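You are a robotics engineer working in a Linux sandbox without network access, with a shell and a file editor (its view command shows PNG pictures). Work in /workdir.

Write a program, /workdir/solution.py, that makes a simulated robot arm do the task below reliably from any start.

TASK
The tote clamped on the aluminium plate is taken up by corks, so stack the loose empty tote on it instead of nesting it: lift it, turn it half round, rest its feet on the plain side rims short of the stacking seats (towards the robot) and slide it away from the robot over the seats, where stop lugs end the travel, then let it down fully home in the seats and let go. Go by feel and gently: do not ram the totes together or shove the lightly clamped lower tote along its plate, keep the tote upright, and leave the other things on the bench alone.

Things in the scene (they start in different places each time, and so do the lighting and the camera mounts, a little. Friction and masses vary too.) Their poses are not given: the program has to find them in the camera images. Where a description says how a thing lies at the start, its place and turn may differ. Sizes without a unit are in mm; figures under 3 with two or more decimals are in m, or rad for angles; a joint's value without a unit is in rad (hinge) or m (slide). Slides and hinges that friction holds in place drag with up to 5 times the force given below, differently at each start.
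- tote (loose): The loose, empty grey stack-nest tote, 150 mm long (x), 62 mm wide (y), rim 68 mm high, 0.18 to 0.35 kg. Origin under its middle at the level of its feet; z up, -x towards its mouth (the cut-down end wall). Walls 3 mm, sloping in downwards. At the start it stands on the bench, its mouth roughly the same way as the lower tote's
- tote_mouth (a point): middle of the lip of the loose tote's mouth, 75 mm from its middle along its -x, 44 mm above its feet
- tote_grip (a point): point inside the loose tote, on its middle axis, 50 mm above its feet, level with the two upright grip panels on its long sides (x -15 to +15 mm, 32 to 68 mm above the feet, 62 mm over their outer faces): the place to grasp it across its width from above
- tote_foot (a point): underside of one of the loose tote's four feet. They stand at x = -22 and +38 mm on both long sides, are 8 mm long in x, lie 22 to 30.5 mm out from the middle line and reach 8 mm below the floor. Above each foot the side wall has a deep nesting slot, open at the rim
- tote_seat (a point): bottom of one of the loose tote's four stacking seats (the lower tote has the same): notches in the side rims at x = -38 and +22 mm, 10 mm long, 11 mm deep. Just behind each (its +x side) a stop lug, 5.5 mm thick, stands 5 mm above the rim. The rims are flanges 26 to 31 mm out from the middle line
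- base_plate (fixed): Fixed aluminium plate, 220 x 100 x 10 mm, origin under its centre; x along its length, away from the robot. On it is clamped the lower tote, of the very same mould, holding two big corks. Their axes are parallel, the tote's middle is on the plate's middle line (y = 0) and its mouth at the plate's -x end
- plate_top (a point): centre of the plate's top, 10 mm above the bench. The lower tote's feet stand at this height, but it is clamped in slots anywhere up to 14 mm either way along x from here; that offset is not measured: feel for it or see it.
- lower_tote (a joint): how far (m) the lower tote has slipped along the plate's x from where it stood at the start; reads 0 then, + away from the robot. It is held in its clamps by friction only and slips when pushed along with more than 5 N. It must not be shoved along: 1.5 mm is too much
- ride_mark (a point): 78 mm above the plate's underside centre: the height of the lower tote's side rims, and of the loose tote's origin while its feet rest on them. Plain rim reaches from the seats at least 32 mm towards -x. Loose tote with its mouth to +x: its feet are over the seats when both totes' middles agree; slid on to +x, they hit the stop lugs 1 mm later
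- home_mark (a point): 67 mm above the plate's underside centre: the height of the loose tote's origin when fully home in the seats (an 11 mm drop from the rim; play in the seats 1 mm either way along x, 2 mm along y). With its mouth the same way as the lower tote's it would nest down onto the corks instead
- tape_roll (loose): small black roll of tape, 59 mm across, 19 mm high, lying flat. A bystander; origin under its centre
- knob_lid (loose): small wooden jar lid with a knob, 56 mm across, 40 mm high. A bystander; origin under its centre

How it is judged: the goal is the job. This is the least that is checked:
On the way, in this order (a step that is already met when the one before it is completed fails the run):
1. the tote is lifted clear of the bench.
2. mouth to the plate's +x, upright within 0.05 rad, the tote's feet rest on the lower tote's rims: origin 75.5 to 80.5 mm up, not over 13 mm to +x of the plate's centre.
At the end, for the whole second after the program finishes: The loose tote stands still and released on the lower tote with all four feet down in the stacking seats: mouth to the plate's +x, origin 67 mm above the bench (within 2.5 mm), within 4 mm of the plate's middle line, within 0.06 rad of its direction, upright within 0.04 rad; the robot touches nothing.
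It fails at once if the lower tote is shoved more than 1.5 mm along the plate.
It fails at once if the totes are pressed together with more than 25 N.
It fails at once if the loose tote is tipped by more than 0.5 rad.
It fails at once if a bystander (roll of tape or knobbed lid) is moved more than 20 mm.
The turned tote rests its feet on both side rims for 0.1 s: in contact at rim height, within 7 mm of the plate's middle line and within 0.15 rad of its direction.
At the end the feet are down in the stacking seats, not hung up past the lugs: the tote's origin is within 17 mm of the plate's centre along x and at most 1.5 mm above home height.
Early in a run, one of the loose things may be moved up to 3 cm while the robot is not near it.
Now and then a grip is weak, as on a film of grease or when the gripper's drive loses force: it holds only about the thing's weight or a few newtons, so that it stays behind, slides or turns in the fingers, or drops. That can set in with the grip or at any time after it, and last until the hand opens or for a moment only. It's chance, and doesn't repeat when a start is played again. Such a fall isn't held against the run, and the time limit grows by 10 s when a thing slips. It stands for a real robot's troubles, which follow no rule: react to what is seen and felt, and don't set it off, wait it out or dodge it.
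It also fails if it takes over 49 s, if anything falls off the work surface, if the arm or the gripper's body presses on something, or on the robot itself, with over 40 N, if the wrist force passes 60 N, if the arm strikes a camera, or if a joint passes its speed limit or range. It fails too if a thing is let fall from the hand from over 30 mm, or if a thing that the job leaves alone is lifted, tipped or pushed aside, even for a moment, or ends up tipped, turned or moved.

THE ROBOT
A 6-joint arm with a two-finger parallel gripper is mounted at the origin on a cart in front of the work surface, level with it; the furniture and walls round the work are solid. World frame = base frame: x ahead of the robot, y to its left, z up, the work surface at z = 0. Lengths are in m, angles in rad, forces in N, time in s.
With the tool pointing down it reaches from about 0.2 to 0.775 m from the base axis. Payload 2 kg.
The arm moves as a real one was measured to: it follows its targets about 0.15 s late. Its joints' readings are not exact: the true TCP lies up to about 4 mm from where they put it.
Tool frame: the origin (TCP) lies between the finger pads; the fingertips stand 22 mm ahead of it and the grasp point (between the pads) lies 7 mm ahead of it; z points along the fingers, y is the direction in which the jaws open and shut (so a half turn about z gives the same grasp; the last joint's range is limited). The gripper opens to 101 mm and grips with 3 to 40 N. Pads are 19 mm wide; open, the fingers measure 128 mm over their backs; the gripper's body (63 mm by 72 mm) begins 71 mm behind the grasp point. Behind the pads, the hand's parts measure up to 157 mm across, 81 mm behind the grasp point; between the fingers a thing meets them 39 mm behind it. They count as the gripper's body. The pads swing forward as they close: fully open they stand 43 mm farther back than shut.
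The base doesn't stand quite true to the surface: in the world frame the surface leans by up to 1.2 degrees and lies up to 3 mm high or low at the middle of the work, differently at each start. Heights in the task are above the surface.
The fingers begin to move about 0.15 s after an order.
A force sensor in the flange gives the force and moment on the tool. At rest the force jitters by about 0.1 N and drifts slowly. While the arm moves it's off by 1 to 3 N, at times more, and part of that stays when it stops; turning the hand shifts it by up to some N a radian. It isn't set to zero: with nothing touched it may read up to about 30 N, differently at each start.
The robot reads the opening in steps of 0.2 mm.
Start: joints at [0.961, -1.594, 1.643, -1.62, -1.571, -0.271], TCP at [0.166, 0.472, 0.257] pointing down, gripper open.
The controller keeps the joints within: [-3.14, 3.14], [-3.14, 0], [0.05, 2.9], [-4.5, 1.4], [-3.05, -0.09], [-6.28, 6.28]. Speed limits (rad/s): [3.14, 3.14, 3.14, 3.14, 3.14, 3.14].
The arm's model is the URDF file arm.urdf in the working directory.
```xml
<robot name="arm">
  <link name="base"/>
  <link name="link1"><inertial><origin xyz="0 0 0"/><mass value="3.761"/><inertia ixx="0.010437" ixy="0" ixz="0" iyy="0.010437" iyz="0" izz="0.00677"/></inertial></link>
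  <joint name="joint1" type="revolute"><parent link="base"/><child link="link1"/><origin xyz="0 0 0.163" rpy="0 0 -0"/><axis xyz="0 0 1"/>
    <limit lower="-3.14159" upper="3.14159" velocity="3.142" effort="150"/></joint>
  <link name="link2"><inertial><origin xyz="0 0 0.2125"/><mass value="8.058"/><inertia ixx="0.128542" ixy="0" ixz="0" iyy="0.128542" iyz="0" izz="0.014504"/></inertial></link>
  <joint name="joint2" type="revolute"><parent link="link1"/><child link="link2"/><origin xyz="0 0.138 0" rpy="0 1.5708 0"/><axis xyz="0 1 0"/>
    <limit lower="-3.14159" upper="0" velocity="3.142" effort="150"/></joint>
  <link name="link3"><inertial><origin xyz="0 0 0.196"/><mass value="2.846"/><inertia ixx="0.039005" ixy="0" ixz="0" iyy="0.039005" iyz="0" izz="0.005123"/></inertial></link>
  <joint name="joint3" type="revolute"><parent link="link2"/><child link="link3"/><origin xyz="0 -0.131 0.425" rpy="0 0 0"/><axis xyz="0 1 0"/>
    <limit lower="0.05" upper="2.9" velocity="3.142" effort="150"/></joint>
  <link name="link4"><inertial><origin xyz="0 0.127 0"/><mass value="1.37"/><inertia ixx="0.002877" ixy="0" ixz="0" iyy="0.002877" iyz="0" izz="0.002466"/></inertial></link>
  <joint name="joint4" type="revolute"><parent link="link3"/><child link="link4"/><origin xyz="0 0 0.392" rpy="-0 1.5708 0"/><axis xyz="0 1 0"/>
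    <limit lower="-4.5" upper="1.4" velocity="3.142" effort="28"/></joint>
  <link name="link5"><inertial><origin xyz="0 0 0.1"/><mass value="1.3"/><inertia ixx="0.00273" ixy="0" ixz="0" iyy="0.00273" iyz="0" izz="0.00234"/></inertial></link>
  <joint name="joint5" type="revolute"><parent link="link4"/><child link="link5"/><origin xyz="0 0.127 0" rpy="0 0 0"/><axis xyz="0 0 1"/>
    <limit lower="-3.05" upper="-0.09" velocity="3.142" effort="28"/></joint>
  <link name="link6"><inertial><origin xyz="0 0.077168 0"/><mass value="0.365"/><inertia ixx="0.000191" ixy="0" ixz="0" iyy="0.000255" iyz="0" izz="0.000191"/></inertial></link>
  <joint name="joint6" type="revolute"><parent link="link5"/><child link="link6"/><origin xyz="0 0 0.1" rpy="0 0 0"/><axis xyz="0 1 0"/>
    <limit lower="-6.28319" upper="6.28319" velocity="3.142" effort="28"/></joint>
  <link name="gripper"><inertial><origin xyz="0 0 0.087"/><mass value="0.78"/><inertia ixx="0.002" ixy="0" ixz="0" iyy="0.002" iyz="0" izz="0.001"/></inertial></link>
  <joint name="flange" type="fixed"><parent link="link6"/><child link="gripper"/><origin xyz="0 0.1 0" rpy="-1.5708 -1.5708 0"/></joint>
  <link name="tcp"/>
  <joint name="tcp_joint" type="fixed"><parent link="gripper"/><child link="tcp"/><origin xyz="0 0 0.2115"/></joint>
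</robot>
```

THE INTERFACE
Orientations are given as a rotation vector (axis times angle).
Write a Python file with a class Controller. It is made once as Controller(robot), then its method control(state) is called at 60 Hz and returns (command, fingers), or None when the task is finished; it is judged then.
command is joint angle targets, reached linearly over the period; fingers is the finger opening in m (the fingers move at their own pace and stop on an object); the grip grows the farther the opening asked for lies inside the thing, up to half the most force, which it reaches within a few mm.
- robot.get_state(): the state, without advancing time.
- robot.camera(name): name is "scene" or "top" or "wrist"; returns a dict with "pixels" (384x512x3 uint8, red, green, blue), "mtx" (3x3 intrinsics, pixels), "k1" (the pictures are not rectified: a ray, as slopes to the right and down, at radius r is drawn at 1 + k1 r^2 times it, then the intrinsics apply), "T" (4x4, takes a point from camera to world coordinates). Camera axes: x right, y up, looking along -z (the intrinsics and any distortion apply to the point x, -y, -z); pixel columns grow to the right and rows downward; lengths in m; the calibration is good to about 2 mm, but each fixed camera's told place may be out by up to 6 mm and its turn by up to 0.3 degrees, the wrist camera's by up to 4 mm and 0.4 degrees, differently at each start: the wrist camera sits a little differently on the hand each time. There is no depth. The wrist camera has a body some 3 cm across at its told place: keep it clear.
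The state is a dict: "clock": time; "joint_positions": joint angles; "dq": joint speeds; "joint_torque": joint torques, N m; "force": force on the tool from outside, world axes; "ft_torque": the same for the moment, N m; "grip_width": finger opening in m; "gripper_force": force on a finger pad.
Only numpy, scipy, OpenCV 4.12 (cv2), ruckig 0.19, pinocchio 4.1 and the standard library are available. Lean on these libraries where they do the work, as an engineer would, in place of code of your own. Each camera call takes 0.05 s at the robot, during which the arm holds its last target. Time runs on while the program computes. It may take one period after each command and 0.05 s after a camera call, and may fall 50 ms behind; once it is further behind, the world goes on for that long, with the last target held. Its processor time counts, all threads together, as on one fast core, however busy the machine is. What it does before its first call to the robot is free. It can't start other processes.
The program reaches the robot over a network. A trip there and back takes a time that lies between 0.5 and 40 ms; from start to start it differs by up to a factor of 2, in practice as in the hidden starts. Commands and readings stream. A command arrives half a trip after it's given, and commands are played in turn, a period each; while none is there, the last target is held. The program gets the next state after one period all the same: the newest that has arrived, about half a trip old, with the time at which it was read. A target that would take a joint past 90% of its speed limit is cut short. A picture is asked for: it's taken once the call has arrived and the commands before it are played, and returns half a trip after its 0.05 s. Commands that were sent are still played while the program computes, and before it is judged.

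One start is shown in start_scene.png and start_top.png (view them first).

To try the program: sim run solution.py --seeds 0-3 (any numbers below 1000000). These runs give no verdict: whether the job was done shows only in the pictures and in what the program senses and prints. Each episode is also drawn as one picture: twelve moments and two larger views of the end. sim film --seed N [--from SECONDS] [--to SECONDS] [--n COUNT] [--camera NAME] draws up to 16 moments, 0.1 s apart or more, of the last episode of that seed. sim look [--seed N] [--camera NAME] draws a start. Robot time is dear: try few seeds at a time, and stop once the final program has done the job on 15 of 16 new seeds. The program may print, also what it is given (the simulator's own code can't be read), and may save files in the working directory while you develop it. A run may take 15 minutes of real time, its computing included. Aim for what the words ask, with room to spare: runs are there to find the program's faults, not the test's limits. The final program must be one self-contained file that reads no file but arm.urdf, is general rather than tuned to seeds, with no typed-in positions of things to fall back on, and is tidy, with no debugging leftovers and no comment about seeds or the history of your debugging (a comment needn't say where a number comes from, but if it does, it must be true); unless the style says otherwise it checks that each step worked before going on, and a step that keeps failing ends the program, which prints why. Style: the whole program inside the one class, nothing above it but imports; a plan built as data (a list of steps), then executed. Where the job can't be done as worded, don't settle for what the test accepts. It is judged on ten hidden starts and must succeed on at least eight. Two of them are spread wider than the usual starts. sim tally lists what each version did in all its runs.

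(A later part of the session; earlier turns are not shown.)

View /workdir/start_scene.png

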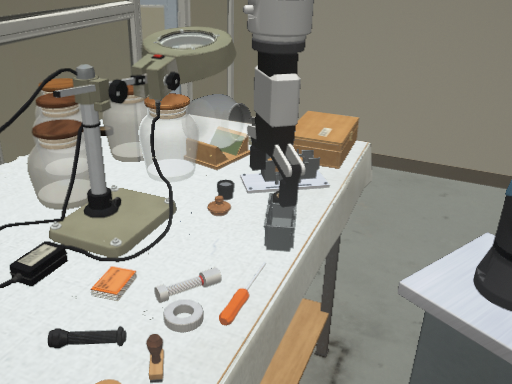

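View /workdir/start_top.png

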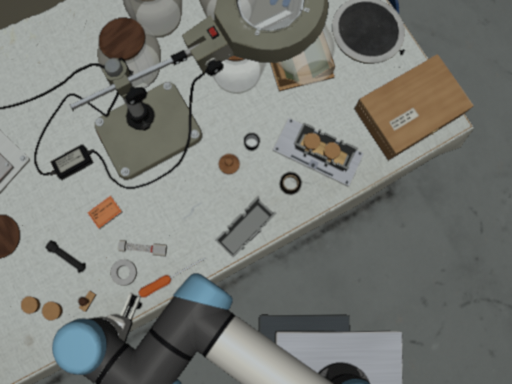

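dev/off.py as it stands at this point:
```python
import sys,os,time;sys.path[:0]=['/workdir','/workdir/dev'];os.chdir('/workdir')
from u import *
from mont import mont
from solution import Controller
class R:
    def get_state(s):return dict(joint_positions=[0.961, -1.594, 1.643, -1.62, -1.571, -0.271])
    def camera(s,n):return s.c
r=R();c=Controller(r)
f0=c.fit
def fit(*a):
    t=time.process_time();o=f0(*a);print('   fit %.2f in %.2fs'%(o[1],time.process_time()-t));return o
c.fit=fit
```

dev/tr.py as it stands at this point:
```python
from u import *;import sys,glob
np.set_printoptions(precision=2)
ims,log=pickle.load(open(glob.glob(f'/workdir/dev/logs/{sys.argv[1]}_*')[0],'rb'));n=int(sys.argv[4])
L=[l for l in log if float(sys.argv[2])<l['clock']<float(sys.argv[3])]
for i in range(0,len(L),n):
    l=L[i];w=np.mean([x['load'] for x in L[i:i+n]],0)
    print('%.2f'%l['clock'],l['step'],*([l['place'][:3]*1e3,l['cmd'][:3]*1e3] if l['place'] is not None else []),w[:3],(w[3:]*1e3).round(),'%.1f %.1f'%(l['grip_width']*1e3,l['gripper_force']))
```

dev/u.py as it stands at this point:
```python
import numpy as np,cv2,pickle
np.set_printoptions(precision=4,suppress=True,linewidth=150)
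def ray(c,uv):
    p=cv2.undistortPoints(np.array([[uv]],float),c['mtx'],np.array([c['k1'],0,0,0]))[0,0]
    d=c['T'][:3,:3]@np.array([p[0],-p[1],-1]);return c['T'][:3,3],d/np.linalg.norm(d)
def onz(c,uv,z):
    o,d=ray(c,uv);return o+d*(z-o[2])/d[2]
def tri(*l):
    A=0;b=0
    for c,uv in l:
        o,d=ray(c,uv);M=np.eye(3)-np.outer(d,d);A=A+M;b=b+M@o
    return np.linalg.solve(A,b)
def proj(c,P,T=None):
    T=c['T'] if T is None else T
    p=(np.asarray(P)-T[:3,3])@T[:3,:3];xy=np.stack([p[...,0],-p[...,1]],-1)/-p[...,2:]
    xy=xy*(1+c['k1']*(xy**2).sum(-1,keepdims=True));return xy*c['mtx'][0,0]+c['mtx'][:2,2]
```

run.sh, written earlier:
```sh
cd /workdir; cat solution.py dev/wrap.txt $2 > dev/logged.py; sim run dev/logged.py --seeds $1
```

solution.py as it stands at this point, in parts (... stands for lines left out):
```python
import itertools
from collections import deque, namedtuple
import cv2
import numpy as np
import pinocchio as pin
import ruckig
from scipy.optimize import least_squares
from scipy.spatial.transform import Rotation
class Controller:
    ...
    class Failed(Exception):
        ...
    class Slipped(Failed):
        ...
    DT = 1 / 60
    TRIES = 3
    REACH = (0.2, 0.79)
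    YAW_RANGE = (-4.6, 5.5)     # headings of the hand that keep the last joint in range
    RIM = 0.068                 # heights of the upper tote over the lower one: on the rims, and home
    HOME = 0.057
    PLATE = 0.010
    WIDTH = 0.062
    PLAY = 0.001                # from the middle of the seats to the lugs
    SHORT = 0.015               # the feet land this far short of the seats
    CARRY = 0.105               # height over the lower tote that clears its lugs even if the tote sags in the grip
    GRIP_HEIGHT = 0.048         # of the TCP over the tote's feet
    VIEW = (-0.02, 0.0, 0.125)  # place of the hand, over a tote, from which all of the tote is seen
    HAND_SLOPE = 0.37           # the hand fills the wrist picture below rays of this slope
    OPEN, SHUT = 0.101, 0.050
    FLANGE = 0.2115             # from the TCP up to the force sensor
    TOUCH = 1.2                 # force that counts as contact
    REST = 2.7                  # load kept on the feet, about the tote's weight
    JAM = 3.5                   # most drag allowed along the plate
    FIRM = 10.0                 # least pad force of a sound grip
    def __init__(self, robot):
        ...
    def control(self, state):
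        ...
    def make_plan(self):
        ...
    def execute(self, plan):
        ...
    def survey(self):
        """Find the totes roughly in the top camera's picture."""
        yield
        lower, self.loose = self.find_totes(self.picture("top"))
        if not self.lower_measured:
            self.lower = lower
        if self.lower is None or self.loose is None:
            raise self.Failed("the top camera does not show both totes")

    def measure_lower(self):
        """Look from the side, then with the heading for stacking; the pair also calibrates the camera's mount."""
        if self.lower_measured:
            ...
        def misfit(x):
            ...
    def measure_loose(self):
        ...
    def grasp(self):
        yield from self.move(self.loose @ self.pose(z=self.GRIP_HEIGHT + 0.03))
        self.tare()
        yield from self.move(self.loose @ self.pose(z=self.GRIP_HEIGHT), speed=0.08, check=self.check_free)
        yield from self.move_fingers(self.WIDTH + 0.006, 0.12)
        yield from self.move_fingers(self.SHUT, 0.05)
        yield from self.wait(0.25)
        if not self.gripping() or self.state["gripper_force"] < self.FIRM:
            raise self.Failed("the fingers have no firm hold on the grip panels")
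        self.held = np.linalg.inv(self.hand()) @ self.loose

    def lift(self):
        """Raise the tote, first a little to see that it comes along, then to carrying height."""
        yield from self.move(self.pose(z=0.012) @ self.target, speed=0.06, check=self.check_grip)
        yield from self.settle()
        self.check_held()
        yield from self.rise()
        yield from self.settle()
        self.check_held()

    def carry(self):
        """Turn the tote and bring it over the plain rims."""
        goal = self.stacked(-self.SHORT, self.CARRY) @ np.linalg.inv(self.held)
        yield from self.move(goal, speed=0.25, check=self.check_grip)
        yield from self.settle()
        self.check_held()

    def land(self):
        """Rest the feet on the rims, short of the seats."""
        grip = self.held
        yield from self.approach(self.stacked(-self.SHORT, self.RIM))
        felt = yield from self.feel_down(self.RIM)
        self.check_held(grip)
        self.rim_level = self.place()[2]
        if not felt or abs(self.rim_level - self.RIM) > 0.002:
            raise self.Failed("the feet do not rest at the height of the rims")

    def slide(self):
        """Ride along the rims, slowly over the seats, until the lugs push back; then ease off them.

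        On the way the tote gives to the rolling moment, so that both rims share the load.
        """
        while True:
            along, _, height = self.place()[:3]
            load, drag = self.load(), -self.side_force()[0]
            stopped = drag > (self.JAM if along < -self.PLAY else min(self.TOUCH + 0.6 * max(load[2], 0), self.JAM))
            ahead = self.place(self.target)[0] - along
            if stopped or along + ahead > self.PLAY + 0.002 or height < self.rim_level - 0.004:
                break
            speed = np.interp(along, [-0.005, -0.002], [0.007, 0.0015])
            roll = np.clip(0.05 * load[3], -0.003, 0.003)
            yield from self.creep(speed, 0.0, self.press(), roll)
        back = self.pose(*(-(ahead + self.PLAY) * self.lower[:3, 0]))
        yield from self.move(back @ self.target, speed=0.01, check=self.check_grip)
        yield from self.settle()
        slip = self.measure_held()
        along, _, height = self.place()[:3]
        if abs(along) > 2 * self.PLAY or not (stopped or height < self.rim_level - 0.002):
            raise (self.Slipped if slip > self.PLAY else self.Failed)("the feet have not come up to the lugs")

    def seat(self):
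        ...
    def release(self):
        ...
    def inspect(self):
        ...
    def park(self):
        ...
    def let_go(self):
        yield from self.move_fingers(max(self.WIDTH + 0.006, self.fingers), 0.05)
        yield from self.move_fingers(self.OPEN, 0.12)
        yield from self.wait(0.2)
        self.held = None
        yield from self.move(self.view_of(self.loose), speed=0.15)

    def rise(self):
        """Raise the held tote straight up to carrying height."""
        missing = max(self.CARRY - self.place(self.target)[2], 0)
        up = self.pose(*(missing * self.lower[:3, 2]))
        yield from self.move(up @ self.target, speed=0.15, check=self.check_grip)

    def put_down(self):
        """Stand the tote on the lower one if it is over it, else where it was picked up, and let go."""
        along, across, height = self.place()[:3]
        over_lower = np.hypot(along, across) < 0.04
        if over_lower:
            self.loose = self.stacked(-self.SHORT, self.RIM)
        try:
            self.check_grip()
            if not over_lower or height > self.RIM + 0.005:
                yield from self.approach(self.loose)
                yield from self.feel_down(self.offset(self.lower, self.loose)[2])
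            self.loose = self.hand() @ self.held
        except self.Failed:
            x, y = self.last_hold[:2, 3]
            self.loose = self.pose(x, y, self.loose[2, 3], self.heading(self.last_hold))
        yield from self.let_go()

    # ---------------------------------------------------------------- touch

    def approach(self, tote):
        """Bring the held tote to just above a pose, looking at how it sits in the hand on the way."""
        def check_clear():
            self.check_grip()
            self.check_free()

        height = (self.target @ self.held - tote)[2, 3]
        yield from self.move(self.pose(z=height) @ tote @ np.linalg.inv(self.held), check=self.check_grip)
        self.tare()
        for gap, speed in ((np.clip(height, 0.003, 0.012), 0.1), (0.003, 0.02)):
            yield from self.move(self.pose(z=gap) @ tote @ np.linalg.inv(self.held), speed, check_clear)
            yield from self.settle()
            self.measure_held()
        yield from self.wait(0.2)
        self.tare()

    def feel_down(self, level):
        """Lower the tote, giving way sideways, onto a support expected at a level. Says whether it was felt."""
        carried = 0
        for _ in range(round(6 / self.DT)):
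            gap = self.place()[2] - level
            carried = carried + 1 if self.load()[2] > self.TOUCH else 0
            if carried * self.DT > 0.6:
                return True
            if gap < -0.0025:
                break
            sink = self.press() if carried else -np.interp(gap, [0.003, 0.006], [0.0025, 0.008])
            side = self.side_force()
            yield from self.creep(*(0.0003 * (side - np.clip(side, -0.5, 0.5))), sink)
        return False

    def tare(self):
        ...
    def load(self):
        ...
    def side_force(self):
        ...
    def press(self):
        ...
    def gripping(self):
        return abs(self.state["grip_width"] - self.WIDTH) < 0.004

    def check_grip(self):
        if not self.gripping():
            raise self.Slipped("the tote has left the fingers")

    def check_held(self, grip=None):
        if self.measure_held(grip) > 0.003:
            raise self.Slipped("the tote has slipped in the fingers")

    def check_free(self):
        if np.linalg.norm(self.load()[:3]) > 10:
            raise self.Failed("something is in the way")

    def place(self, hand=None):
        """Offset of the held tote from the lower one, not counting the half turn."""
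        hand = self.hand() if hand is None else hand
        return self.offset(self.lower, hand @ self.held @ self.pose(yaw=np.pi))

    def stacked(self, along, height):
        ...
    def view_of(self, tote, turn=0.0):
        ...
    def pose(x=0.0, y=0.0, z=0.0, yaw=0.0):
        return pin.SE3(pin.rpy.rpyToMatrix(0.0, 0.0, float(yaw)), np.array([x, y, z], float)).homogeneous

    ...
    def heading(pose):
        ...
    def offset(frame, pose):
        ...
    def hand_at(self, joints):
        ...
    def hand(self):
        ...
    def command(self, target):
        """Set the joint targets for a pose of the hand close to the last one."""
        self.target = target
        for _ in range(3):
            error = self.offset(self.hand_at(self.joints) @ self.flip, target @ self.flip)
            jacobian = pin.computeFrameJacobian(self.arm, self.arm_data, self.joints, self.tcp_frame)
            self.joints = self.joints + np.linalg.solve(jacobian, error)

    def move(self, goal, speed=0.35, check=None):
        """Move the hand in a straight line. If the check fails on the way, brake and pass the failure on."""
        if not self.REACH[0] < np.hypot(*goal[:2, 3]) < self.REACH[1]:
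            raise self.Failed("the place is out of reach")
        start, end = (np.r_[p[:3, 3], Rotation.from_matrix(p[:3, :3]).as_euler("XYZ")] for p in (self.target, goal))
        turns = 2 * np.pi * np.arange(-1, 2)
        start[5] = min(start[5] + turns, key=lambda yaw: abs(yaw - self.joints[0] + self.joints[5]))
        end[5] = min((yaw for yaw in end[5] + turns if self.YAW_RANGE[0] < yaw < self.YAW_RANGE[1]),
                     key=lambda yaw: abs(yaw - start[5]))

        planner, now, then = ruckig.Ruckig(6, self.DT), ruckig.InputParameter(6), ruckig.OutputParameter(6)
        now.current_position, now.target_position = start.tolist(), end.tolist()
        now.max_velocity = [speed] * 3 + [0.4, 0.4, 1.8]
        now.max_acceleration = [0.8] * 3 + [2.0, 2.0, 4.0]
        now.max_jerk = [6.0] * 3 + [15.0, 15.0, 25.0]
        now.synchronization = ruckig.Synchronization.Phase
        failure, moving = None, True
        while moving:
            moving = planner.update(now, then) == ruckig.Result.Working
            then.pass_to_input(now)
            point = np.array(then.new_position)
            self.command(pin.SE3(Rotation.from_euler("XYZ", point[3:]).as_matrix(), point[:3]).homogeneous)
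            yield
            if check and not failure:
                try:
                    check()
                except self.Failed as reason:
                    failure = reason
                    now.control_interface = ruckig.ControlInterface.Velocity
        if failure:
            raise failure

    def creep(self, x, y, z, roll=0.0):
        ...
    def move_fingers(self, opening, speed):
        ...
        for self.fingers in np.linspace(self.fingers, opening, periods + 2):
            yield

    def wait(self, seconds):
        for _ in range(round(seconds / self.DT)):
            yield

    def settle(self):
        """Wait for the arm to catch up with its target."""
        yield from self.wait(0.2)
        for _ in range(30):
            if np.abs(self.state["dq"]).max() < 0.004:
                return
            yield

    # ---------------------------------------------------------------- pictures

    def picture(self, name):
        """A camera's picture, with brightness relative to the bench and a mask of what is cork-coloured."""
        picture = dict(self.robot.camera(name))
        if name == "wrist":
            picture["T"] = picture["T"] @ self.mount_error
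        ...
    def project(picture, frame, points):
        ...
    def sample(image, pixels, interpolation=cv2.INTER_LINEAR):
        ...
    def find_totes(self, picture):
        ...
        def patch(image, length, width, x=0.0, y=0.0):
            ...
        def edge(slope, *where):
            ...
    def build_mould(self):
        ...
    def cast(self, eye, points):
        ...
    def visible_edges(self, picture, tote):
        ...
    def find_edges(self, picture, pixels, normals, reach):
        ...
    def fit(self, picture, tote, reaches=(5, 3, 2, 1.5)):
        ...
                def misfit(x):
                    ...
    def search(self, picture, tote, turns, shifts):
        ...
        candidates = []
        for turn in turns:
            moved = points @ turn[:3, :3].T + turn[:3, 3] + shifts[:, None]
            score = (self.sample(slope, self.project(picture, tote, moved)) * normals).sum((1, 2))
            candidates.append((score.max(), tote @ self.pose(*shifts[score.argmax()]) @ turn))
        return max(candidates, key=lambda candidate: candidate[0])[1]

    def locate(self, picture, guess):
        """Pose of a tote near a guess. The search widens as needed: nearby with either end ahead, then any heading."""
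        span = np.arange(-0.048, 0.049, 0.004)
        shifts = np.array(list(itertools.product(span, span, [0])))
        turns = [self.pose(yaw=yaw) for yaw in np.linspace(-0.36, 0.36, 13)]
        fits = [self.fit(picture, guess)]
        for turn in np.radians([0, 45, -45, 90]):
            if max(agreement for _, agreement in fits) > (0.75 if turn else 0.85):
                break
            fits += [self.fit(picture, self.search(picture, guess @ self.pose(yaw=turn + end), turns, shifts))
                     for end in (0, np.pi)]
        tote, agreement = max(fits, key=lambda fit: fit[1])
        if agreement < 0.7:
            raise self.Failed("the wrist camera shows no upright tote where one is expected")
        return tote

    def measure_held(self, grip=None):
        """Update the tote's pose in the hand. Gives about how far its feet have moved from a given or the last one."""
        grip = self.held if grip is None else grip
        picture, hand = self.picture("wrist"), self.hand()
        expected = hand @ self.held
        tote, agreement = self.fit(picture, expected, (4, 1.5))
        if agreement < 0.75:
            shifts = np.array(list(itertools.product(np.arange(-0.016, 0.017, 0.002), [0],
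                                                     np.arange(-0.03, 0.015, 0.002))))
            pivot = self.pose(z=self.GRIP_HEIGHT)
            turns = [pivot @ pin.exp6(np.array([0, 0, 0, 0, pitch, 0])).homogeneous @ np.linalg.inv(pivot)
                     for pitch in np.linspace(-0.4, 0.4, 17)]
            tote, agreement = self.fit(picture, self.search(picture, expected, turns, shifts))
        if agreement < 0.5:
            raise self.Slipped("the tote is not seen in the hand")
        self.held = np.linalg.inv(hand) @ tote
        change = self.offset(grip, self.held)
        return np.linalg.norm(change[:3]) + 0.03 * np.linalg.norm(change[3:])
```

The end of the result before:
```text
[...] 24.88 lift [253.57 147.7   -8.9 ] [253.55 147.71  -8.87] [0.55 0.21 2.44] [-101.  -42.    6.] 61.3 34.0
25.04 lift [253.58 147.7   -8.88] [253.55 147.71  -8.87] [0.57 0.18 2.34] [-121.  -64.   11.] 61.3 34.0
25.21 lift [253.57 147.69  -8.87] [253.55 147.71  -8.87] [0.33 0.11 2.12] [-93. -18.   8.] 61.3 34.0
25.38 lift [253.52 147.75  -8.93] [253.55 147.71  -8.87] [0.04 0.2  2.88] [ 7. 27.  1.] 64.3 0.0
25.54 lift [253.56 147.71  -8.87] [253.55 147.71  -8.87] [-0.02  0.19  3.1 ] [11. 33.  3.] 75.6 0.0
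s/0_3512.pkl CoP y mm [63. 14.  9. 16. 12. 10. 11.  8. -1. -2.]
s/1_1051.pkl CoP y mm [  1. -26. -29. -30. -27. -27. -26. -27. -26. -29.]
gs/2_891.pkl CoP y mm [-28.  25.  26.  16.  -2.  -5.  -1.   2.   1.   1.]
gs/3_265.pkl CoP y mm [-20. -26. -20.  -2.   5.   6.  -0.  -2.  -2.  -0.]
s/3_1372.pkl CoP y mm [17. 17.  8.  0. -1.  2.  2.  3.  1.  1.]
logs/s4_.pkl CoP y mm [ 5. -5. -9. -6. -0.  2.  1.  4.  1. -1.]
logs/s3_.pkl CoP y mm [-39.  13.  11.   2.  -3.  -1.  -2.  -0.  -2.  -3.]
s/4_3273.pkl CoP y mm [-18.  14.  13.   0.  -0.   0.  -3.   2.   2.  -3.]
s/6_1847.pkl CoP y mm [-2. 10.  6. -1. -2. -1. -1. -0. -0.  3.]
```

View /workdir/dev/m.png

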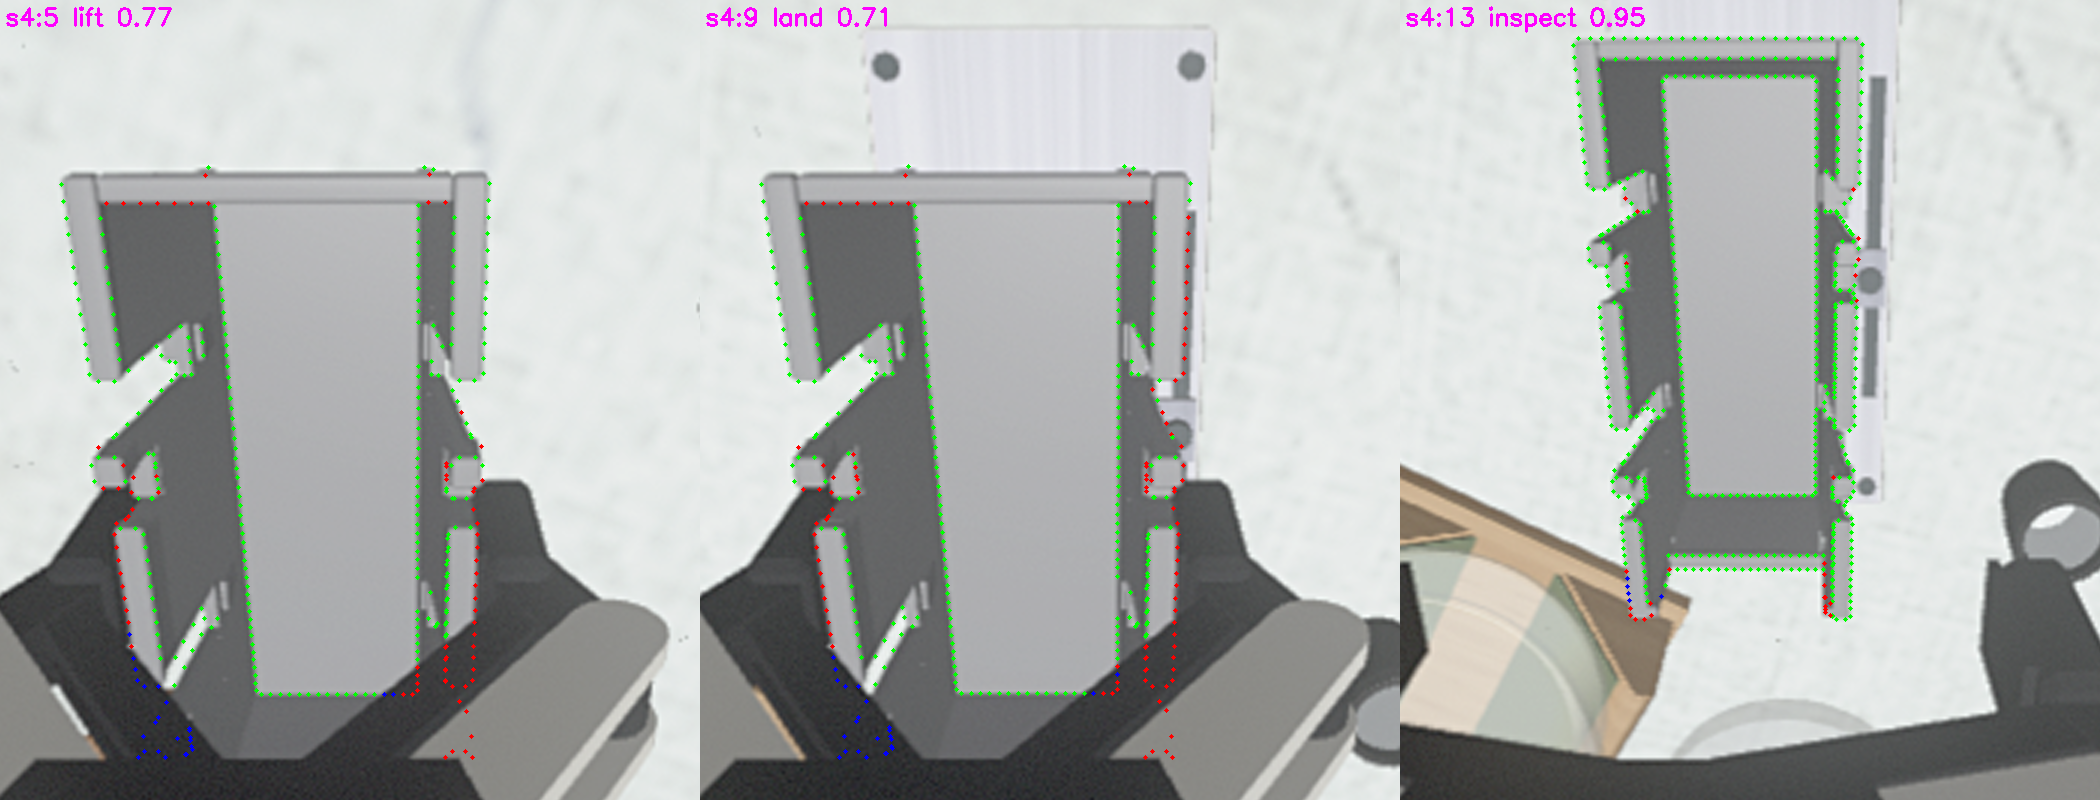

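```bash
cd /workdir; python3 - <<'E'
s=open('solution.py').read()
def between(a,b,new):
    global s
    i=s.index(a);j=s.index(b,i);s=s[:i]+new+s[j:]
def rep(a,b):
    global s
    assert s.count(a)==1,a;s=s.replace(a,b)
between("    def put_down","    def feel_down",'''    def put_down(self):
        """Stand the tote on the lower one if it is over it, else where it was picked up, and let go."""
        if np.linalg.norm(self.place()[:2]) < 0.06:
            self.loose = self.stacked(-self.SHORT, self.RIM)
        level = self.offset(self.lower, self.loose)[2]
        try:
            self.check_grip()
            if self.place()[2] > level + 0.0015:
                yield from self.approach(self.loose)
                yield from self.feel_down(level)
            self.loose = self.hand() @ self.held
        except self.Failed:
            # A fallen tote lands between where it was lost and where the hand came to a stop.
            x, y = (self.last_hold + self.hand())[:2, 3] / 2
            self.loose = self.pose(x, y, self.loose[2, 3], self.heading(self.hand()))
        yield from self.let_go()

    # ---------------------------------------------------------------- touch

    def approach(self, tote):
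        """Bring the held tote to just above a pose, looking at how it sits in the hand on the way."""
        def above(gap):
            return self.pose(z=gap) @ tote @ np.linalg.inv(self.held)

        height = (self.target @ self.held - tote)[2, 3]
        if np.linalg.norm((above(height) - self.target)[:2, 3]) > 0.005:
            yield from self.move(above(height), speed=0.25, check=self.check_grip)
            yield from self.settle()
        self.tare()
        for gap, speed in ((0.012, 0.1), (0.002, 0.02)):
            if gap < height:
                yield from self.move(above(gap), speed, self.check_grip_and_free)
                yield from self.settle()
                self.measure_held()
        yield from self.wait(0.15)
        self.tare()

''')
rep("    def place(self","""    def check_grip_and_free(self):
        self.check_grip()
        self.check_free()

    def place(self""")
rep("speed=0.06, check=self.check_grip)","speed=0.06, check=self.check_grip_and_free)")
rep("TRIES = 3","TRIES = 4")
rep("        if agreement < 0.75:\n            shifts","        if agreement < 0.7:\n            shifts")
rep('''            raise self.Failed("the top camera does not show both totes")
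''','''            raise self.Failed("the top camera does not show both totes")
        # Which end is the mouth is not known yet: look first with the heading that is nearer the one for stacking.
        if self.loose[:3, 0] @ self.lower[:3, 0] > 0.5:
            self.loose = self.loose @ self.pose(yaw=np.pi)
''') if False else None
open('solution.py','w').write(s)
E
sed -i "s/s.tag='%d'%(len(os.listdir('dev\/logs')))+'_%d'%(abs(s.state\['force'\]\[0\])\*1000)/s.tag='%d_'%(abs(s.state['force'][0])*1000)/" dev/wrap.txt
inj(){ cat > dev/inj.txt <<E

Logged=Controller
class Controller(Logged):
    n=0
    def control(s,st):
        o=super().control(st)
        if s.cur=='$1' or s.n: s.n+=1
        if o and $2*60<s.n<$3*60: return o[0],max(o[1],$4)
        return o
E
}
python3 -c "import sys;sys.path.insert(0,'dev');import off" && { inj carry 0.7 1.0 0.066; bash dev/run.sh 9 dev/inj.txt; inj land 0.1 0.4 0.066; bash dev/run.sh 15 dev/inj.txt; inj slide 0.5 6 0.0617; bash dev/run.sh 23 dev/inj.txt; }
```

```text
seed 9: ran (38.8 s, 5.97 s of it while the program computed)
  peaks (forces smoothed over 0.04 s; joint_speed as a share of its limit): {'wrist_N': 4.15, 'joint_speed': 0.74}
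  printed:
    log 3355_
    0.0 survey [] 
    5.3 measure lower [0.41 0.89 0.51 0.92] mount [-2.19  1.62  0.71 -6.56  1.23 -0.05] lower [ 0.61  0.06  0.01 -0.    0.02  1.13]
    10.6 measure loose [0.22 0.66 0.86 0.92] [ 0.5   0.45 -0.   -0.02  0.01 -0.98]
    12.9 grasp [] held [  0.    -0.05 -48.15  -0.21   0.02  -0.02] 
    15.2 lift [0.77 0.74] held [ -0.04   0.32 -48.48  -0.64   1.62  -0.64] 
    16.7 carry [] held [ -0.04   0.32 -48.48  -0.64   1.62  -0.64] 
    16.7 s: 'carry' failed: the tote has left the fingers
    18.6 measure loose [0.07 0.14 0.27 0.17 0.2  0.   0.   0.   0.  ] [ 0.56  0.23 -0.    0.    0.   -1.58]
    18.6 s: 'measure loose' failed: the wrist camera shows no upright tote where one is expected
    22.5 survey [] 
    22.5 measure lower [] mount [-2.19  1.62  0.71 -6.56  1.23 -0.05] lower [ 0.61  0.06  0.01 -0.    0.02  1.13]
    25.2 measure loose [0.11 0.35 0.34 0.08 0.09 0.12 0.09 0.   0.1 ] [0.56 0.32 0.   0.   0.   1.83]
    25.2 s: 'measure loose' failed: the wrist camera shows no upright tote where one is expected
    28.3 survey [] 
    28.3 measure lower [] mount [-2.19  1.62  0.71 -6.56  1.23 -0.05] lower [ 0.61  0.06  0.01 -0.    0.02  1.13]
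    30.9 measure loose [0.11 0.35 0.34 0.   0.1  0.   0.1  0.12 0.09] [0.56 0.32 0.   0.   0.   1.83]
    30.9 s: 'measure loose' failed: the wrist camera shows no upright tote where one is expected
    33.9 survey [] 
    33.9 measure lower [] mount [-2.19  1.62  0.71 -6.56  1.23 -0.05] lower [ 0.61  0.06  0.01 -0.    0.02  1.13]
    36.6 measure loose [0.1  0.34 0.33 0.08 0.09 0.1  0.08 0.   0.09] [0.56 0.32 0.   0.   0.   1.83]
    36.6 s: 'measure loose' failed: the wrist camera shows no upright tote where one is expected
    Giving up: 'measure loose' keeps failing
seed 9 drawn, picture: /workdir/pics/film_16_9.png
1 run
seed 15: ran (52.1 s, 1.63 s of it while the program computed)
  peaks (forces smoothed over 0.04 s; joint_speed as a share of its limit): {'wrist_N': 22.93, 'joint_speed': 0.69}
  printed:
    log 1347_
    0.0 survey [] 
    5.2 measure lower [0.38 0.92 0.53 0.91] mount [ 2.8   0.54  0.24  0.92 -1.1   0.11] lower [ 0.61  0.04  0.    0.01 -0.    0.76]
    10.4 measure loose [0.17 0.66 0.91 0.95] [ 0.44  0.26 -0.    0.02  0.01 -0.99]
    12.7 grasp [] held [ -0.06  -0.08 -48.15  -0.26   0.16   0.02] 
    13.4 lift [0.79] held [ -1.07   0.38 -54.99   4.54  23.32  -1.35] 
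    13.4 s: 'lift' failed: the tote has slipped in the fingers
    18.1 measure loose [0.79 0.95] [ 0.43  0.26 -0.    0.02  0.01 -0.99]
    20.4 grasp [] held [ -0.03  -0.06 -48.07  -0.16   0.1   -0.03] 
    21.1 lift [0.34 0.79] held [  0.43   0.28 -60.16   0.86  -0.23  -1.75] 
    21.1 s: 'lift' failed: the tote has slipped in the fingers
    23.3 measure loose [0.96] [ 0.43  0.26 -0.    0.02  0.01 -0.99]
    25.6 grasp [] held [ -0.04  -0.07 -48.14  -0.22   0.13   0.  ] 
    27.8 lift [0.77 0.78] held [  0.25   0.23 -48.42   1.89   0.48   0.28] 
    29.7 carry [0.73] held [  0.23   0.31 -48.42   2.65   0.73  -0.33] 
    30.3 land [] place [-14.98   0.11  85.46   0.1    0.14  -0.12] load [-0.14 -0.09  2.86  0.02  0.02  0.02] peak [0.24 0.41 3.77]
    30.3 s: 'land' failed: the tote has left the fingers
    32.3 measure loose [0.64 0.94 0.69] [ 0.59  0.03  0.07  0.01  0.02 -2.38]
    34.9 grasp [] held [  0.04   0.   -48.16  -0.11  -0.16  -0.  ] 
    36.6 lift [0.73 0.72] held [  0.06   0.1  -48.71  -0.33   2.39  -1.17] 
    37.3 carry [0.74] held [  0.02   0.11 -48.7   -0.33   2.43  -1.13] 
    40.9 land [0.73 0.74 0.74] place [-14.92   0.09  67.86   0.2   -1.46   0.09] load [-0.64 -0.31  3.19  0.06  0.    0.  ] peak [1.12 0.55 4.69]
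    45.6 slide [0.73] place [-0.02  0.28 66.09  1.01  0.08 -0.03] load [-0.21  0.1  -0.17 -0.   -0.   -0.  ] peak [1.88 0.67 3.19]
    48.4 seat [0.75] place [ 0.09  0.17 56.9   0.36 -1.58  0.44] load [-0.44  0.28  3.05  0.07  0.01  0.  ] peak [1.15 1.05 4.68]
    50.2 release [] 
    50.6 inspect [0.93] [-0.02  0.24 57.28  1.22 -4.75  1.5 ]
    50.6 s: the tote is stacked
seed 15 drawn, picture: /workdir/pics/film_17_15.png
1 run
seed 23: ran (31.11 s, 1.1 s of it while the program computed)
  peaks (forces smoothed over 0.04 s; joint_speed as a share of its limit): {'wrist_N': 3.18, 'joint_speed': 0.69}
  printed:
    log 8801_
    0.0 survey [] 
    5.1 measure lower [0.85 0.91] mount [-0.19  1.22  0.53  2.87  5.05  2.09] lower [ 0.64  0.05  0.02 -0.02  0.    0.8 ]
    8.9 measure loose [0.   0.91 0.42 0.93] [ 0.5   0.39  0.   -0.01  0.01  1.09]
    11.2 grasp [] held [ -0.1    0.1  -48.21   0.31   0.33  -0.02] 
    13.4 lift [0.84 0.86] held [ -0.16   0.17 -48.19   1.72   0.97  -1.47] 
    16.2 carry [0.88] held [  0.03   0.14 -47.99   2.47  -0.51  -1.14] 
    19.8 land [0.83 0.82 0.84] place [-14.92  -0.05  68.15  -0.51  -1.8    0.56] load [-0.17  0.13  3.06  0.05  0.09  0.02] peak [0.88 0.85 4.67]
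    24.5 slide [0.83] place [ 0.08  0.14 66.34 -0.06 -0.33  0.39] load [ 0.38 -0.28 -0.56  0.02  0.01  0.02] peak [1.21 0.58 3.47]
    27.2 seat [0.85] place [ 0.12  0.03 57.25 -0.83 -1.63  0.31] load [-0.67  0.43  3.12  0.07  0.09  0.01] peak [1.16 1.1  4.67]
    29.1 release [] 
    29.4 inspect [0.84 0.84 0.59] [ 0.01  0.18 57.46 -0.84 -2.83  1.03]
    29.4 s: the tote is stacked
seed 23 drawn, picture: /workdir/pics/film_18_23.png
1 run
```

```bash
cd /workdir; python3 dev/tr.py 1347 29.5 32 4; python3 dev/tr.py 1347 12.5 14 5; cd dev; python3 -c "
from u import *
ims,log=pickle.load(open('logs/1347_.pkl','rb'))
print([(round(l['clock'],2),l['step'],l['load'][:3].round(1)) for l in log if l['clock']>11.5 and np.linalg.norm(l['load'][:3])>9][:40:2])
ims,log=pickle.load(open('logs/8801_.pkl','rb'));print([round(l['gripper_force'],1) for l in log if l['step']=='slide'][::20])"
```

View /workdir/pics/film_16_9.png

```text
29.51 carry [-15.13   0.86 104.65] [-15.   0. 105.] [-1.52  2.   -2.7 ] [-18.  57.  59.] 61.7 23.0
29.57 carry [-15.13   0.47 104.67] [-15.   0. 105.] [-1.59  2.2  -2.93] [ 6. 55. 57.] 61.7 23.0
29.64 carry [-15.14   0.31 104.67] [-15.   0. 105.] [-0.46  0.56 -0.84] [13. 12. 16.] 61.7 23.0
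29.79 land [-15.12   0.11 104.69] [-14.98  -0.07 104.7 ] [-0.04  0.06  0.1 ] [21. -5.  4.] 61.7 23.0
29.86 land [-15.11   0.12 104.67] [-14.98  -0.06 102.63] [-0.01  0.03  0.24] [24. -2.  2.] 61.7 23.0
29.93 land [-15.08   0.08 104.45] [-14.97  -0.03  97.75] [-0.04  0.22  0.4 ] [26. -1.  5.] 61.7 23.0
29.99 land [-15.01   0.04 103.22] [-14.95   0.01  91.4 ] [0.11 0.36 1.26] [43. 18.  5.] 61.7 23.0
30.06 land [-14.92  -0.04 100.2 ] [-14.94   0.05  85.35] [-0.05  0.04  3.51] [39. 20. -1.] 65.3 0.0
30.12 land [-14.84  -0.12  95.62] [-14.93   0.08  81.36] [ 0.1  -0.17  3.58] [48. 22.  7.] 66.1 0.0
30.19 land [-14.89  -0.02  90.18] [-14.93   0.09  80.09] [-0.07 -0.11  3.23] [54. 23. 14.] 66.1 0.0
30.26 land [-14.98   0.11  85.46] [-14.93   0.09  80.  ] [ 0.05 -0.04  2.92] [14. 27. 12.] 66.1 0.0
30.32 land [-14.97   0.19  82.53] [-14.93   0.09  80.  ] [-0.37  1.39  6.91] [551. 143.  15.] 64.1 0.6
30.39 land [-14.7   -0.08  81.85] [-14.93   0.09  80.  ] [-3.12  3.87 20.54] [1664.  974.    1.] 61.5 20.2
30.46 land [-14.57  -0.25  81.78] [-14.93   0.09  80.  ] [-3.87  4.46 23.54] [1923. 1235.  -10.] 61.5 20.5
30.52 land [-14.51  -0.33  81.74] [-14.93   0.09  80.  ] [-4.15  4.73 24.61] [2025. 1299.  -10.] 61.5 20.6
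30.59 land [-14.48  -0.36  81.73] [-14.93   0.09  80.  ] [-4.17  4.73 25.14] [2077. 1332.  -10.] 61.5 20.6
30.66 land [-14.47  -0.39  81.74] [-14.93   0.09  80.  ] [-3.76  4.29 22.91] [1833. 1182.   -2.] 61.5 20.6
30.73 land [-14.58  -0.33  81.27] [-14.93   0.09  80.  ] [-0.63  0.72  6.71] [259. 183.   7.] 62.7 0.0
30.79 land [-14.91   0.07  80.25] [-14.93   0.09  80.  ] [-0.16  0.1   3.07] [34. 33.  8.] 65.9 0.0
30.86 land [-14.93   0.08  80.06] [-14.93   0.09  80.  ] [-0.16  0.03  3.26] [33. 24.  6.] 68.5 0.0
30.93 land [-14.92   0.09  80.03] [-14.93   0.09  80.  ] [-0.13  0.03  3.45] [38. 27.  9.] 75.6 0.0
30.99 land [-14.93   0.09  80.01] [-14.93   0.09  80.  ] [-0.21 -0.05  3.38] [30. 25.  6.] 83.2 0.0
31.06 land [-14.95   0.09  79.98] [-14.93   0.09  80.  ] [-0.04 -0.    3.23] [19. 17.  9.] 90.3 0.0
31.12 land [-14.94   0.09  80.  ] [-14.93   0.09  80.  ] [-0.04  0.03  3.18] [22. 14.  6.] 96.1 0.0
31.19 land [-0.04 -0.05  3.2 ] [23. 19.  7.] 100.3 0.0
31.26 land [-0.03 -0.04  3.09] [20. 18.  8.] 100.7 0.0
31.32 land [-0.04 -0.19  3.02] [21. 27. 10.] 100.9 0.0
31.39 land [-0.16 -0.26  2.7 ] [20. 42.  7.] 100.9 0.0
31.46 land [-0.43  0.01  2.28] [23. 44.  3.] 100.9 0.0
31.52 land [-0.22 -0.34  2.47] [28. 37. 11.] 100.9 0.0
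31.59 land [-0.   -0.48  2.5 ] [33. 17.  5.] 100.9 0.0
31.66 land [-0.36 -0.05  2.81] [35.  7.  0.] 100.9 0.0
31.73 land [-0.02 -0.25  2.94] [34. -1. -1.] 100.9 0.0
31.79 land [ 0.65 -0.12  3.15] [ 37. -15.   1.] 100.9 0.0
31.86 land [ 0.65 -0.35  3.68] [ 44. -27.   6.] 100.9 0.0
31.93 measure loose [ 0.32 -0.25  3.61] [ 50. -36.  12.] 100.9 0.0
31.99 measure loose [0.05 0.   3.5 ] [ 43. -33.  11.] 100.9 0.0
12.52 grasp [-0.93  0.1   3.73] [153. 365.  -4.] 61.7 20.8
12.60 grasp [-1.01  0.14  3.77] [148. 362.  -6.] 61.7 20.8
12.68 grasp [-0.98  0.13  3.77] [150. 362.  -3.] 61.7 20.8
12.77 lift [ 26.76 275.78  -8.96] [ 26.7  275.84  -8.53] [-0.97  0.07  3.61] [142. 345.  -2.] 61.7 20.8
12.85 lift [ 26.73 275.8   -8.93] [ 26.72 275.87  -5.07] [-0.28 -0.31 -0.01] [21. 50. -1.] 61.7 21.7
12.93 lift [ 26.41 276.    -8.28] [ 26.75 275.9   -0.23] [-0.21 -0.32 -2.89] [30. 16. -6.] 61.7 23.1
13.02 lift [ 26.38 276.04  -5.52] [ 26.76 275.92   2.6 ] [-0.01 -0.4  -2.78] [33. 15.  6.] 61.7 23.1
13.10 lift [ 26.53 276.01  -1.72] [ 26.77 275.92   2.89] [-0.18 -0.32 -2.17] [37.  8.  4.] 61.7 23.1
13.18 lift [ 26.65 275.97   0.96] [ 26.77 275.92   2.89] [-0.04 -0.45 -2.15] [43.  8.  2.] 61.7 23.0
13.27 lift [ 26.62 276.01   2.08] [ 26.77 275.92   2.89] [-0.3  -0.66 -2.69] [46. 19. -3.] 61.7 23.1
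13.35 lift [ 26.59 276.01   2.47] [ 26.77 275.92   2.89] [-0.57 -0.57 -2.49] [38. 57. -5.] 61.7 22.7
13.43 lift [ 26.54 276.05   2.57] [ 26.77 275.92   2.89] [ 0.07  0.07 -0.78] [ 26. -10.   4.] 61.5 31.3
13.60 lift [ 27.22 277.03  -4.19] [ 27.4  276.82  -4.14] [ 0.28  0.15 -0.22] [-13. -23.   3.] 61.5 31.3
13.68 lift [ 27.19 276.98  -4.21] [ 27.16 276.42  -5.22] [ 0.29  0.14 -0.36] [-12. -25.  -1.] 61.5 31.3
13.77 lift [ 27.14 276.83  -4.51] [ 26.88 275.95  -6.5 ] [ 0.27 -0.07 -0.15] [-10. -28.  -3.] 61.5 31.3
13.85 lift [ 26.95 276.5   -5.36] [ 26.77 275.78  -6.95] [ 0.25  0.13 -0.22] [ 13. -41.   1.] 61.5 31.3
13.93 lift [ 26.73 276.23  -6.34] [ 26.77 275.78  -6.96] [ 0.38  0.65 -0.32] [ 37. -50.   3.] 61.5 31.3
[(30.38, 'land', array([-1.3,  2.7, 12.6])), (30.41, 'land', array([-3.1,  3.9, 21.4])), (30.44, 'land', array([-3.7,  4.2, 22.3])), (30.48, 'land', array([-3.8,  4.5, 23.4])), (30.51, 'land', array([-4. ,  4.5, 24.1])), (30.54, 'land', array([-4.1,  4.7, 24.5])), (30.57, 'land', array([-4.2,  4.8, 24.9])), (30.61, 'land', array([-4.2,  4.7, 25.1])), (30.64, 'land', array([-4.2,  4.8, 25.2])), (30.68, 'land', array([-4.3,  4.9, 25.2])), (30.71, 'land', array([-2.7,  3.1, 18.1]))]
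[22.9, 22.8, 22.8, 8.2, 8.2, 8.2, 8.2, 8.2, 8.0, 8.0, 8.0, 8.0, 8.0, 8.0, 8.0]
```

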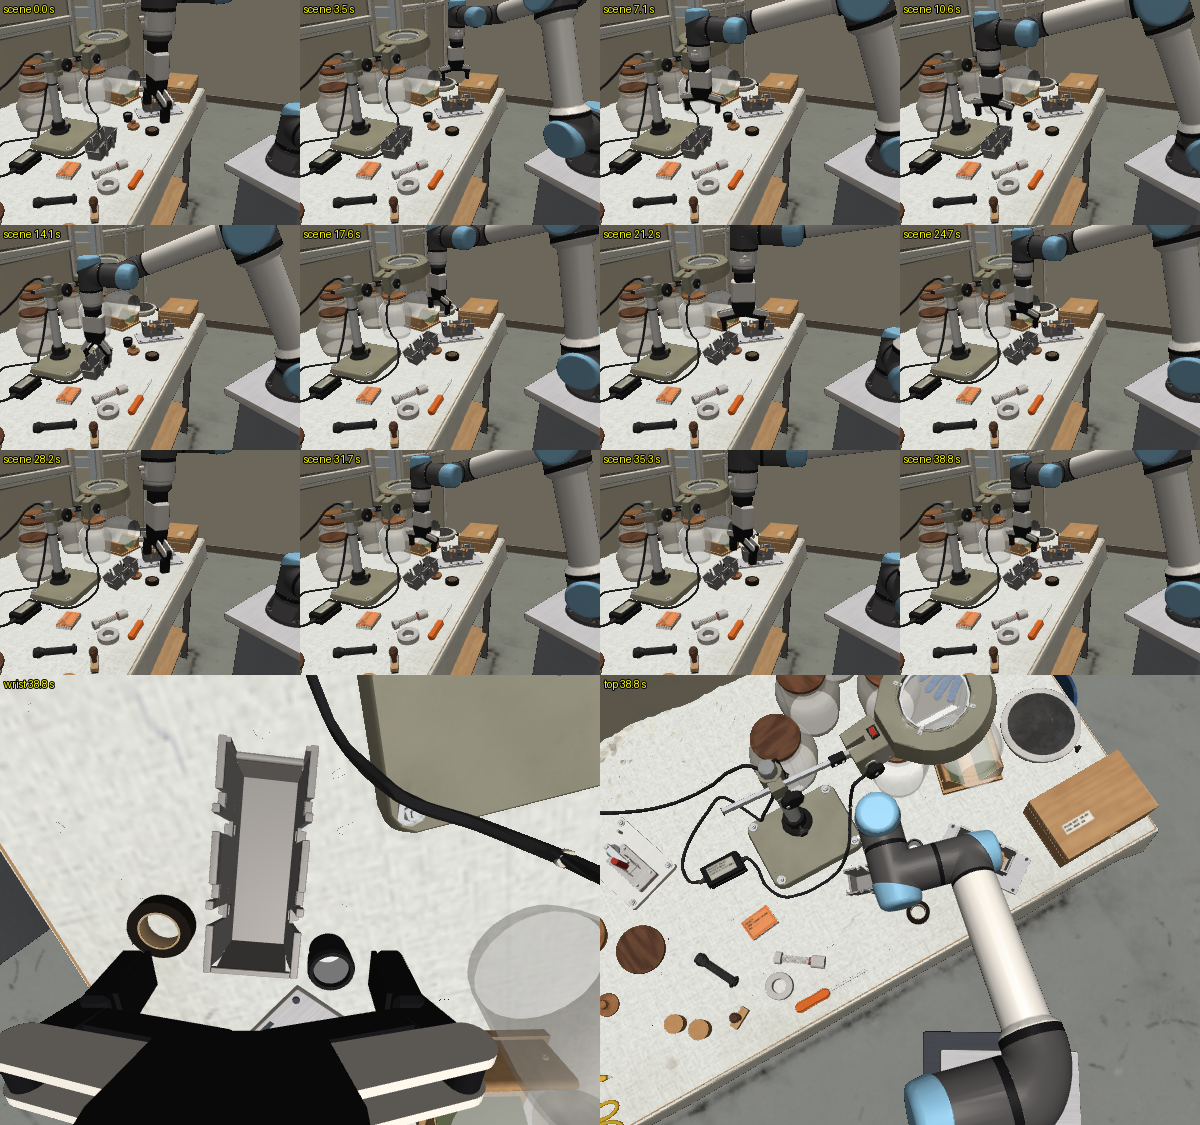

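```bash
cd /workdir; python3 - <<'E'
s=open('solution.py').read()
def between(a,b,new):
    global s
    i=s.index(a);j=s.index(b,i);s=s[:i]+new+s[j:]
def rep(a,b):
    global s
    assert s.count(a)==1,a;s=s.replace(a,b)
rep('''        yield from self.move(self.loose @ self.pose(z=self.GRIP_HEIGHT), speed=0.08, check=self.check_free)
''','''        if not (yield from self.move(self.loose @ self.pose(z=self.GRIP_HEIGHT), 0.08, lambda: self.pushed(10))):
            raise self.Failed("something is in the way of the hand")
''')
between("    def lift","    def slide",'''    def lift(self):
        """Raise the tote, first a little to see that it comes along, then to carrying height."""
        yield from self.haul(self.pose(z=0.016) @ self.loose, 0.06)
        self.check_held()
        yield from self.rise()

    def carry(self):
        """Turn the tote and bring it over the plain rims."""
        yield from self.haul(self.stacked(-self.SHORT, self.CARRY), 0.25)
        self.check_held()

    def land(self):
        """Rest the feet on the rims, short of the seats."""
        yield from self.approach(self.stacked(-self.SHORT, self.RIM))
        felt = yield from self.feel_down(self.RIM)
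        self.measure_held()
        self.check_held()
        _, across, self.rim_level, *turn = self.place()
        if not felt or max(abs(across), abs(self.rim_level - self.RIM)) > 0.002 or np.linalg.norm(turn) > 0.03:
            raise self.Failed("the feet do not rest squarely on the rims")

''')
rep("self.move(back @ self.target, speed=0.01, check=self.check_grip)","self.move(back @ self.target, speed=0.01)")
between("    def rise","    def put_down",'''    def rise(self):
        """Raise the held tote straight up to carrying height."""
        missing = max(self.CARRY - self.place(self.target)[2], 0)
        yield from self.haul(self.pose(*(missing * self.lower[:3, 2])) @ self.target @ self.held, 0.15)
        self.check_held()

''')
between("    def approach","    def feel_down",'''    def haul(self, tote, speed, force=18):
        """Take the held tote to a pose and look how it sits in the hand.

        A jump in the pads' force means that it has shifted: then stop, look and aim again.
        """
        def disturbed():
            return abs(self.state["gripper_force"] - pad_force) > 5 or not self.gripping() or self.pushed(force)

        self.tare()
        for _ in range(self.TRIES):
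            pad_force = self.state["gripper_force"]
            arrived = yield from self.move(tote @ np.linalg.inv(self.held), speed, disturbed)
            yield from self.settle(until=lambda: self.pushed(force))
            if self.pushed(force):
                self.command(self.pose(z=0.001) @ self.hand())
                yield from self.settle()
                arrived = False
            self.measure_held()
            if arrived or self.place()[2] < self.offset(self.lower, self.loose)[2] + 0.0015:
                return
        raise self.Slipped("the tote keeps shifting or catching")

    def approach(self, tote):
        """Bring the held tote, in stages, to just above a pose."""
        error = (self.target @ self.held - tote)[:3, 3]
        if np.linalg.norm(error[:2]) > 0.005:
            yield from self.haul(self.pose(z=error[2]) @ tote, 0.25)
        for gap, speed in ((0.014, 0.04), (0.002, 0.015)):
            if gap < error[2]:
                yield from self.haul(self.pose(z=gap) @ tote, speed, force=6)
        yield from self.wait(0.15)
        self.tare()

''')
between("    def check_held","    def place",'''    def check_held(self):
        """A small slip is allowed for in the motions that follow; a large one needs a new grip."""
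        slip = self.offset(self.pose(z=-self.GRIP_HEIGHT), self.held)
        if np.linalg.norm(slip[:3]) > 0.011 or np.linalg.norm(slip[3:]) > 0.12:
            raise self.Slipped("the tote has slipped in the fingers")

    def pushed(self, force):
        return np.linalg.norm(self.load()[:3]) > force

''')
rep('''speed=0.35, check=None):
        """Move the hand in a straight line. If the check fails on the way, brake and pass the failure on."""''','''speed=0.35, until=lambda: False):
        """Move the hand in a straight line, braking early once a condition holds. Says whether it ran its course."""''')
rep("failure, moving = None, True","braked, moving = False, True")
between("            if check and not failure","    def creep",'''            if until():
                braked, now.control_interface = True, ruckig.ControlInterface.Velocity
        return not braked

''')
between("    def settle","    # ---------------------------------------------------------------- pictures",'''    def settle(self, until=lambda: False):
        """Wait for the arm to catch up with its target, or for a condition."""
        for elapsed in np.arange(0, 0.7, self.DT):
            if until() or (elapsed >= 0.2 and np.abs(self.state["dq"]).max() < 0.004):
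                return
            yield

''')
rep('''    def measure_held(self, grip=None):
        """Update the tote's pose in the hand. Gives about how far its feet have moved from a given or the last one."""
        grip = self.held if grip is None else grip
''','''    def measure_held(self):
        """Update the tote's pose in the hand. Gives about how far its feet have shifted since the last look."""
        self.check_grip()
''')
rep("self.offset(grip, self.held)","self.offset(expected, tote)")
rep('''            self.measure_held()
            if arrived or self.place()[2] < self.offset(self.lower, self.loose)[2] + 0.0015:
                return
''','''            self.measure_held()
            if arrived:
                return
            if not self.well_held():
                break
''')
rep('raise self.Slipped("the tote keeps shifting or catching")','raise self.Slipped("the tote shifts or catches on the way")')
between("    def check_held","    def pushed",'''    def well_held(self):
        """A small slip is allowed for in the motions that follow; a large one needs a new grip."""
        slip = self.offset(self.pose(z=-self.GRIP_HEIGHT), self.held)
        return np.linalg.norm(slip[:3]) < 0.011 and np.linalg.norm(slip[3:]) < 0.12

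    def check_held(self):
        if not self.well_held():
            raise self.Slipped("the tote has slipped in the fingers")

''')
between("    def locate","        tote, agreement = max(fits",'''    def locate(self, picture, guess):
        """Pose of a tote near a guess, with either end ahead. One that fell may be turned, or propped on something."""
        span = np.arange(-0.048, 0.049, 0.004)
        shifts = np.array(list(itertools.product(span, span, [0])))
        turns = [self.pose(yaw=yaw) for yaw in np.linspace(-0.36, 0.36, 13)]
        attitudes = [self.pose(yaw=yaw) for yaw in np.radians([0, 45, -45, 90])]
        attitudes += [self.pose(z=0.04 * abs(pitch), pitch=pitch) for pitch in (0.17, -0.17, 0.34, -0.34)]
        attitudes += [self.pose(z=0.03 * abs(roll), roll=roll) for roll in (0.17, -0.17, 0.34, -0.34)]
        fits, enough = [self.fit(picture, guess)], 0.85
        for attitude in attitudes:
            if max(agreement for _, agreement in fits) > enough:
                break
            fits += [self.fit(picture, self.search(picture, guess @ attitude @ self.pose(yaw=end), turns, shifts))
                     for end in (0, np.pi)]
            enough = 0.75
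''')
rep('''yaw=0.0):
        return pin.SE3(pin.rpy.rpyToMatrix(0.0, 0.0, float(yaw))''','''yaw=0.0, pitch=0.0, roll=0.0):
        return pin.SE3(pin.rpy.rpyToMatrix(roll, pitch, float(yaw))''')
rep('''pivot @ pin.exp6(np.array([0, 0, 0, 0, pitch, 0])).homogeneous @ np.linalg.inv(pivot)
                     for pitch''','''pivot @ self.pose(pitch=pitch) @ np.linalg.inv(pivot) for pitch''')
open('solution.py','w').write(s)
import re,sys;sys.path.insert(0,'dev')
from off import *
print('missing',{n for n in re.findall(r'self\.(\w+)',s) if not hasattr(c,n)})
ims,log=pickle.load(open('dev/logs/3355_.pkl','rb'));r.c=ims[-1]
print(c.offset(np.eye(4),T:=c.locate(c.picture('wrist'),ims[-1]['fits'][0][0])),pin if 0 else T[2])
E
grep -n "check=" solution.py
```

```text
missing set()
   fit 0.10 in 0.06s
   fit 0.34 in 0.06s
   fit 0.33 in 0.06s
   fit 0.08 in 0.06s
   fit 0.09 in 0.06s
   fit 0.10 in 0.05s
   fit 0.08 in 0.05s
   fit 0.00 in 0.03s
   fit 0.09 in 0.05s
   fit 0.40 in 0.05s
   fit 0.97 in 0.05s
[ 0.5504  0.2998  0.0101 -0.2476 -0.2493 -1.3985] [ 0.3166 -0.0242  0.9482  0.0101]
```

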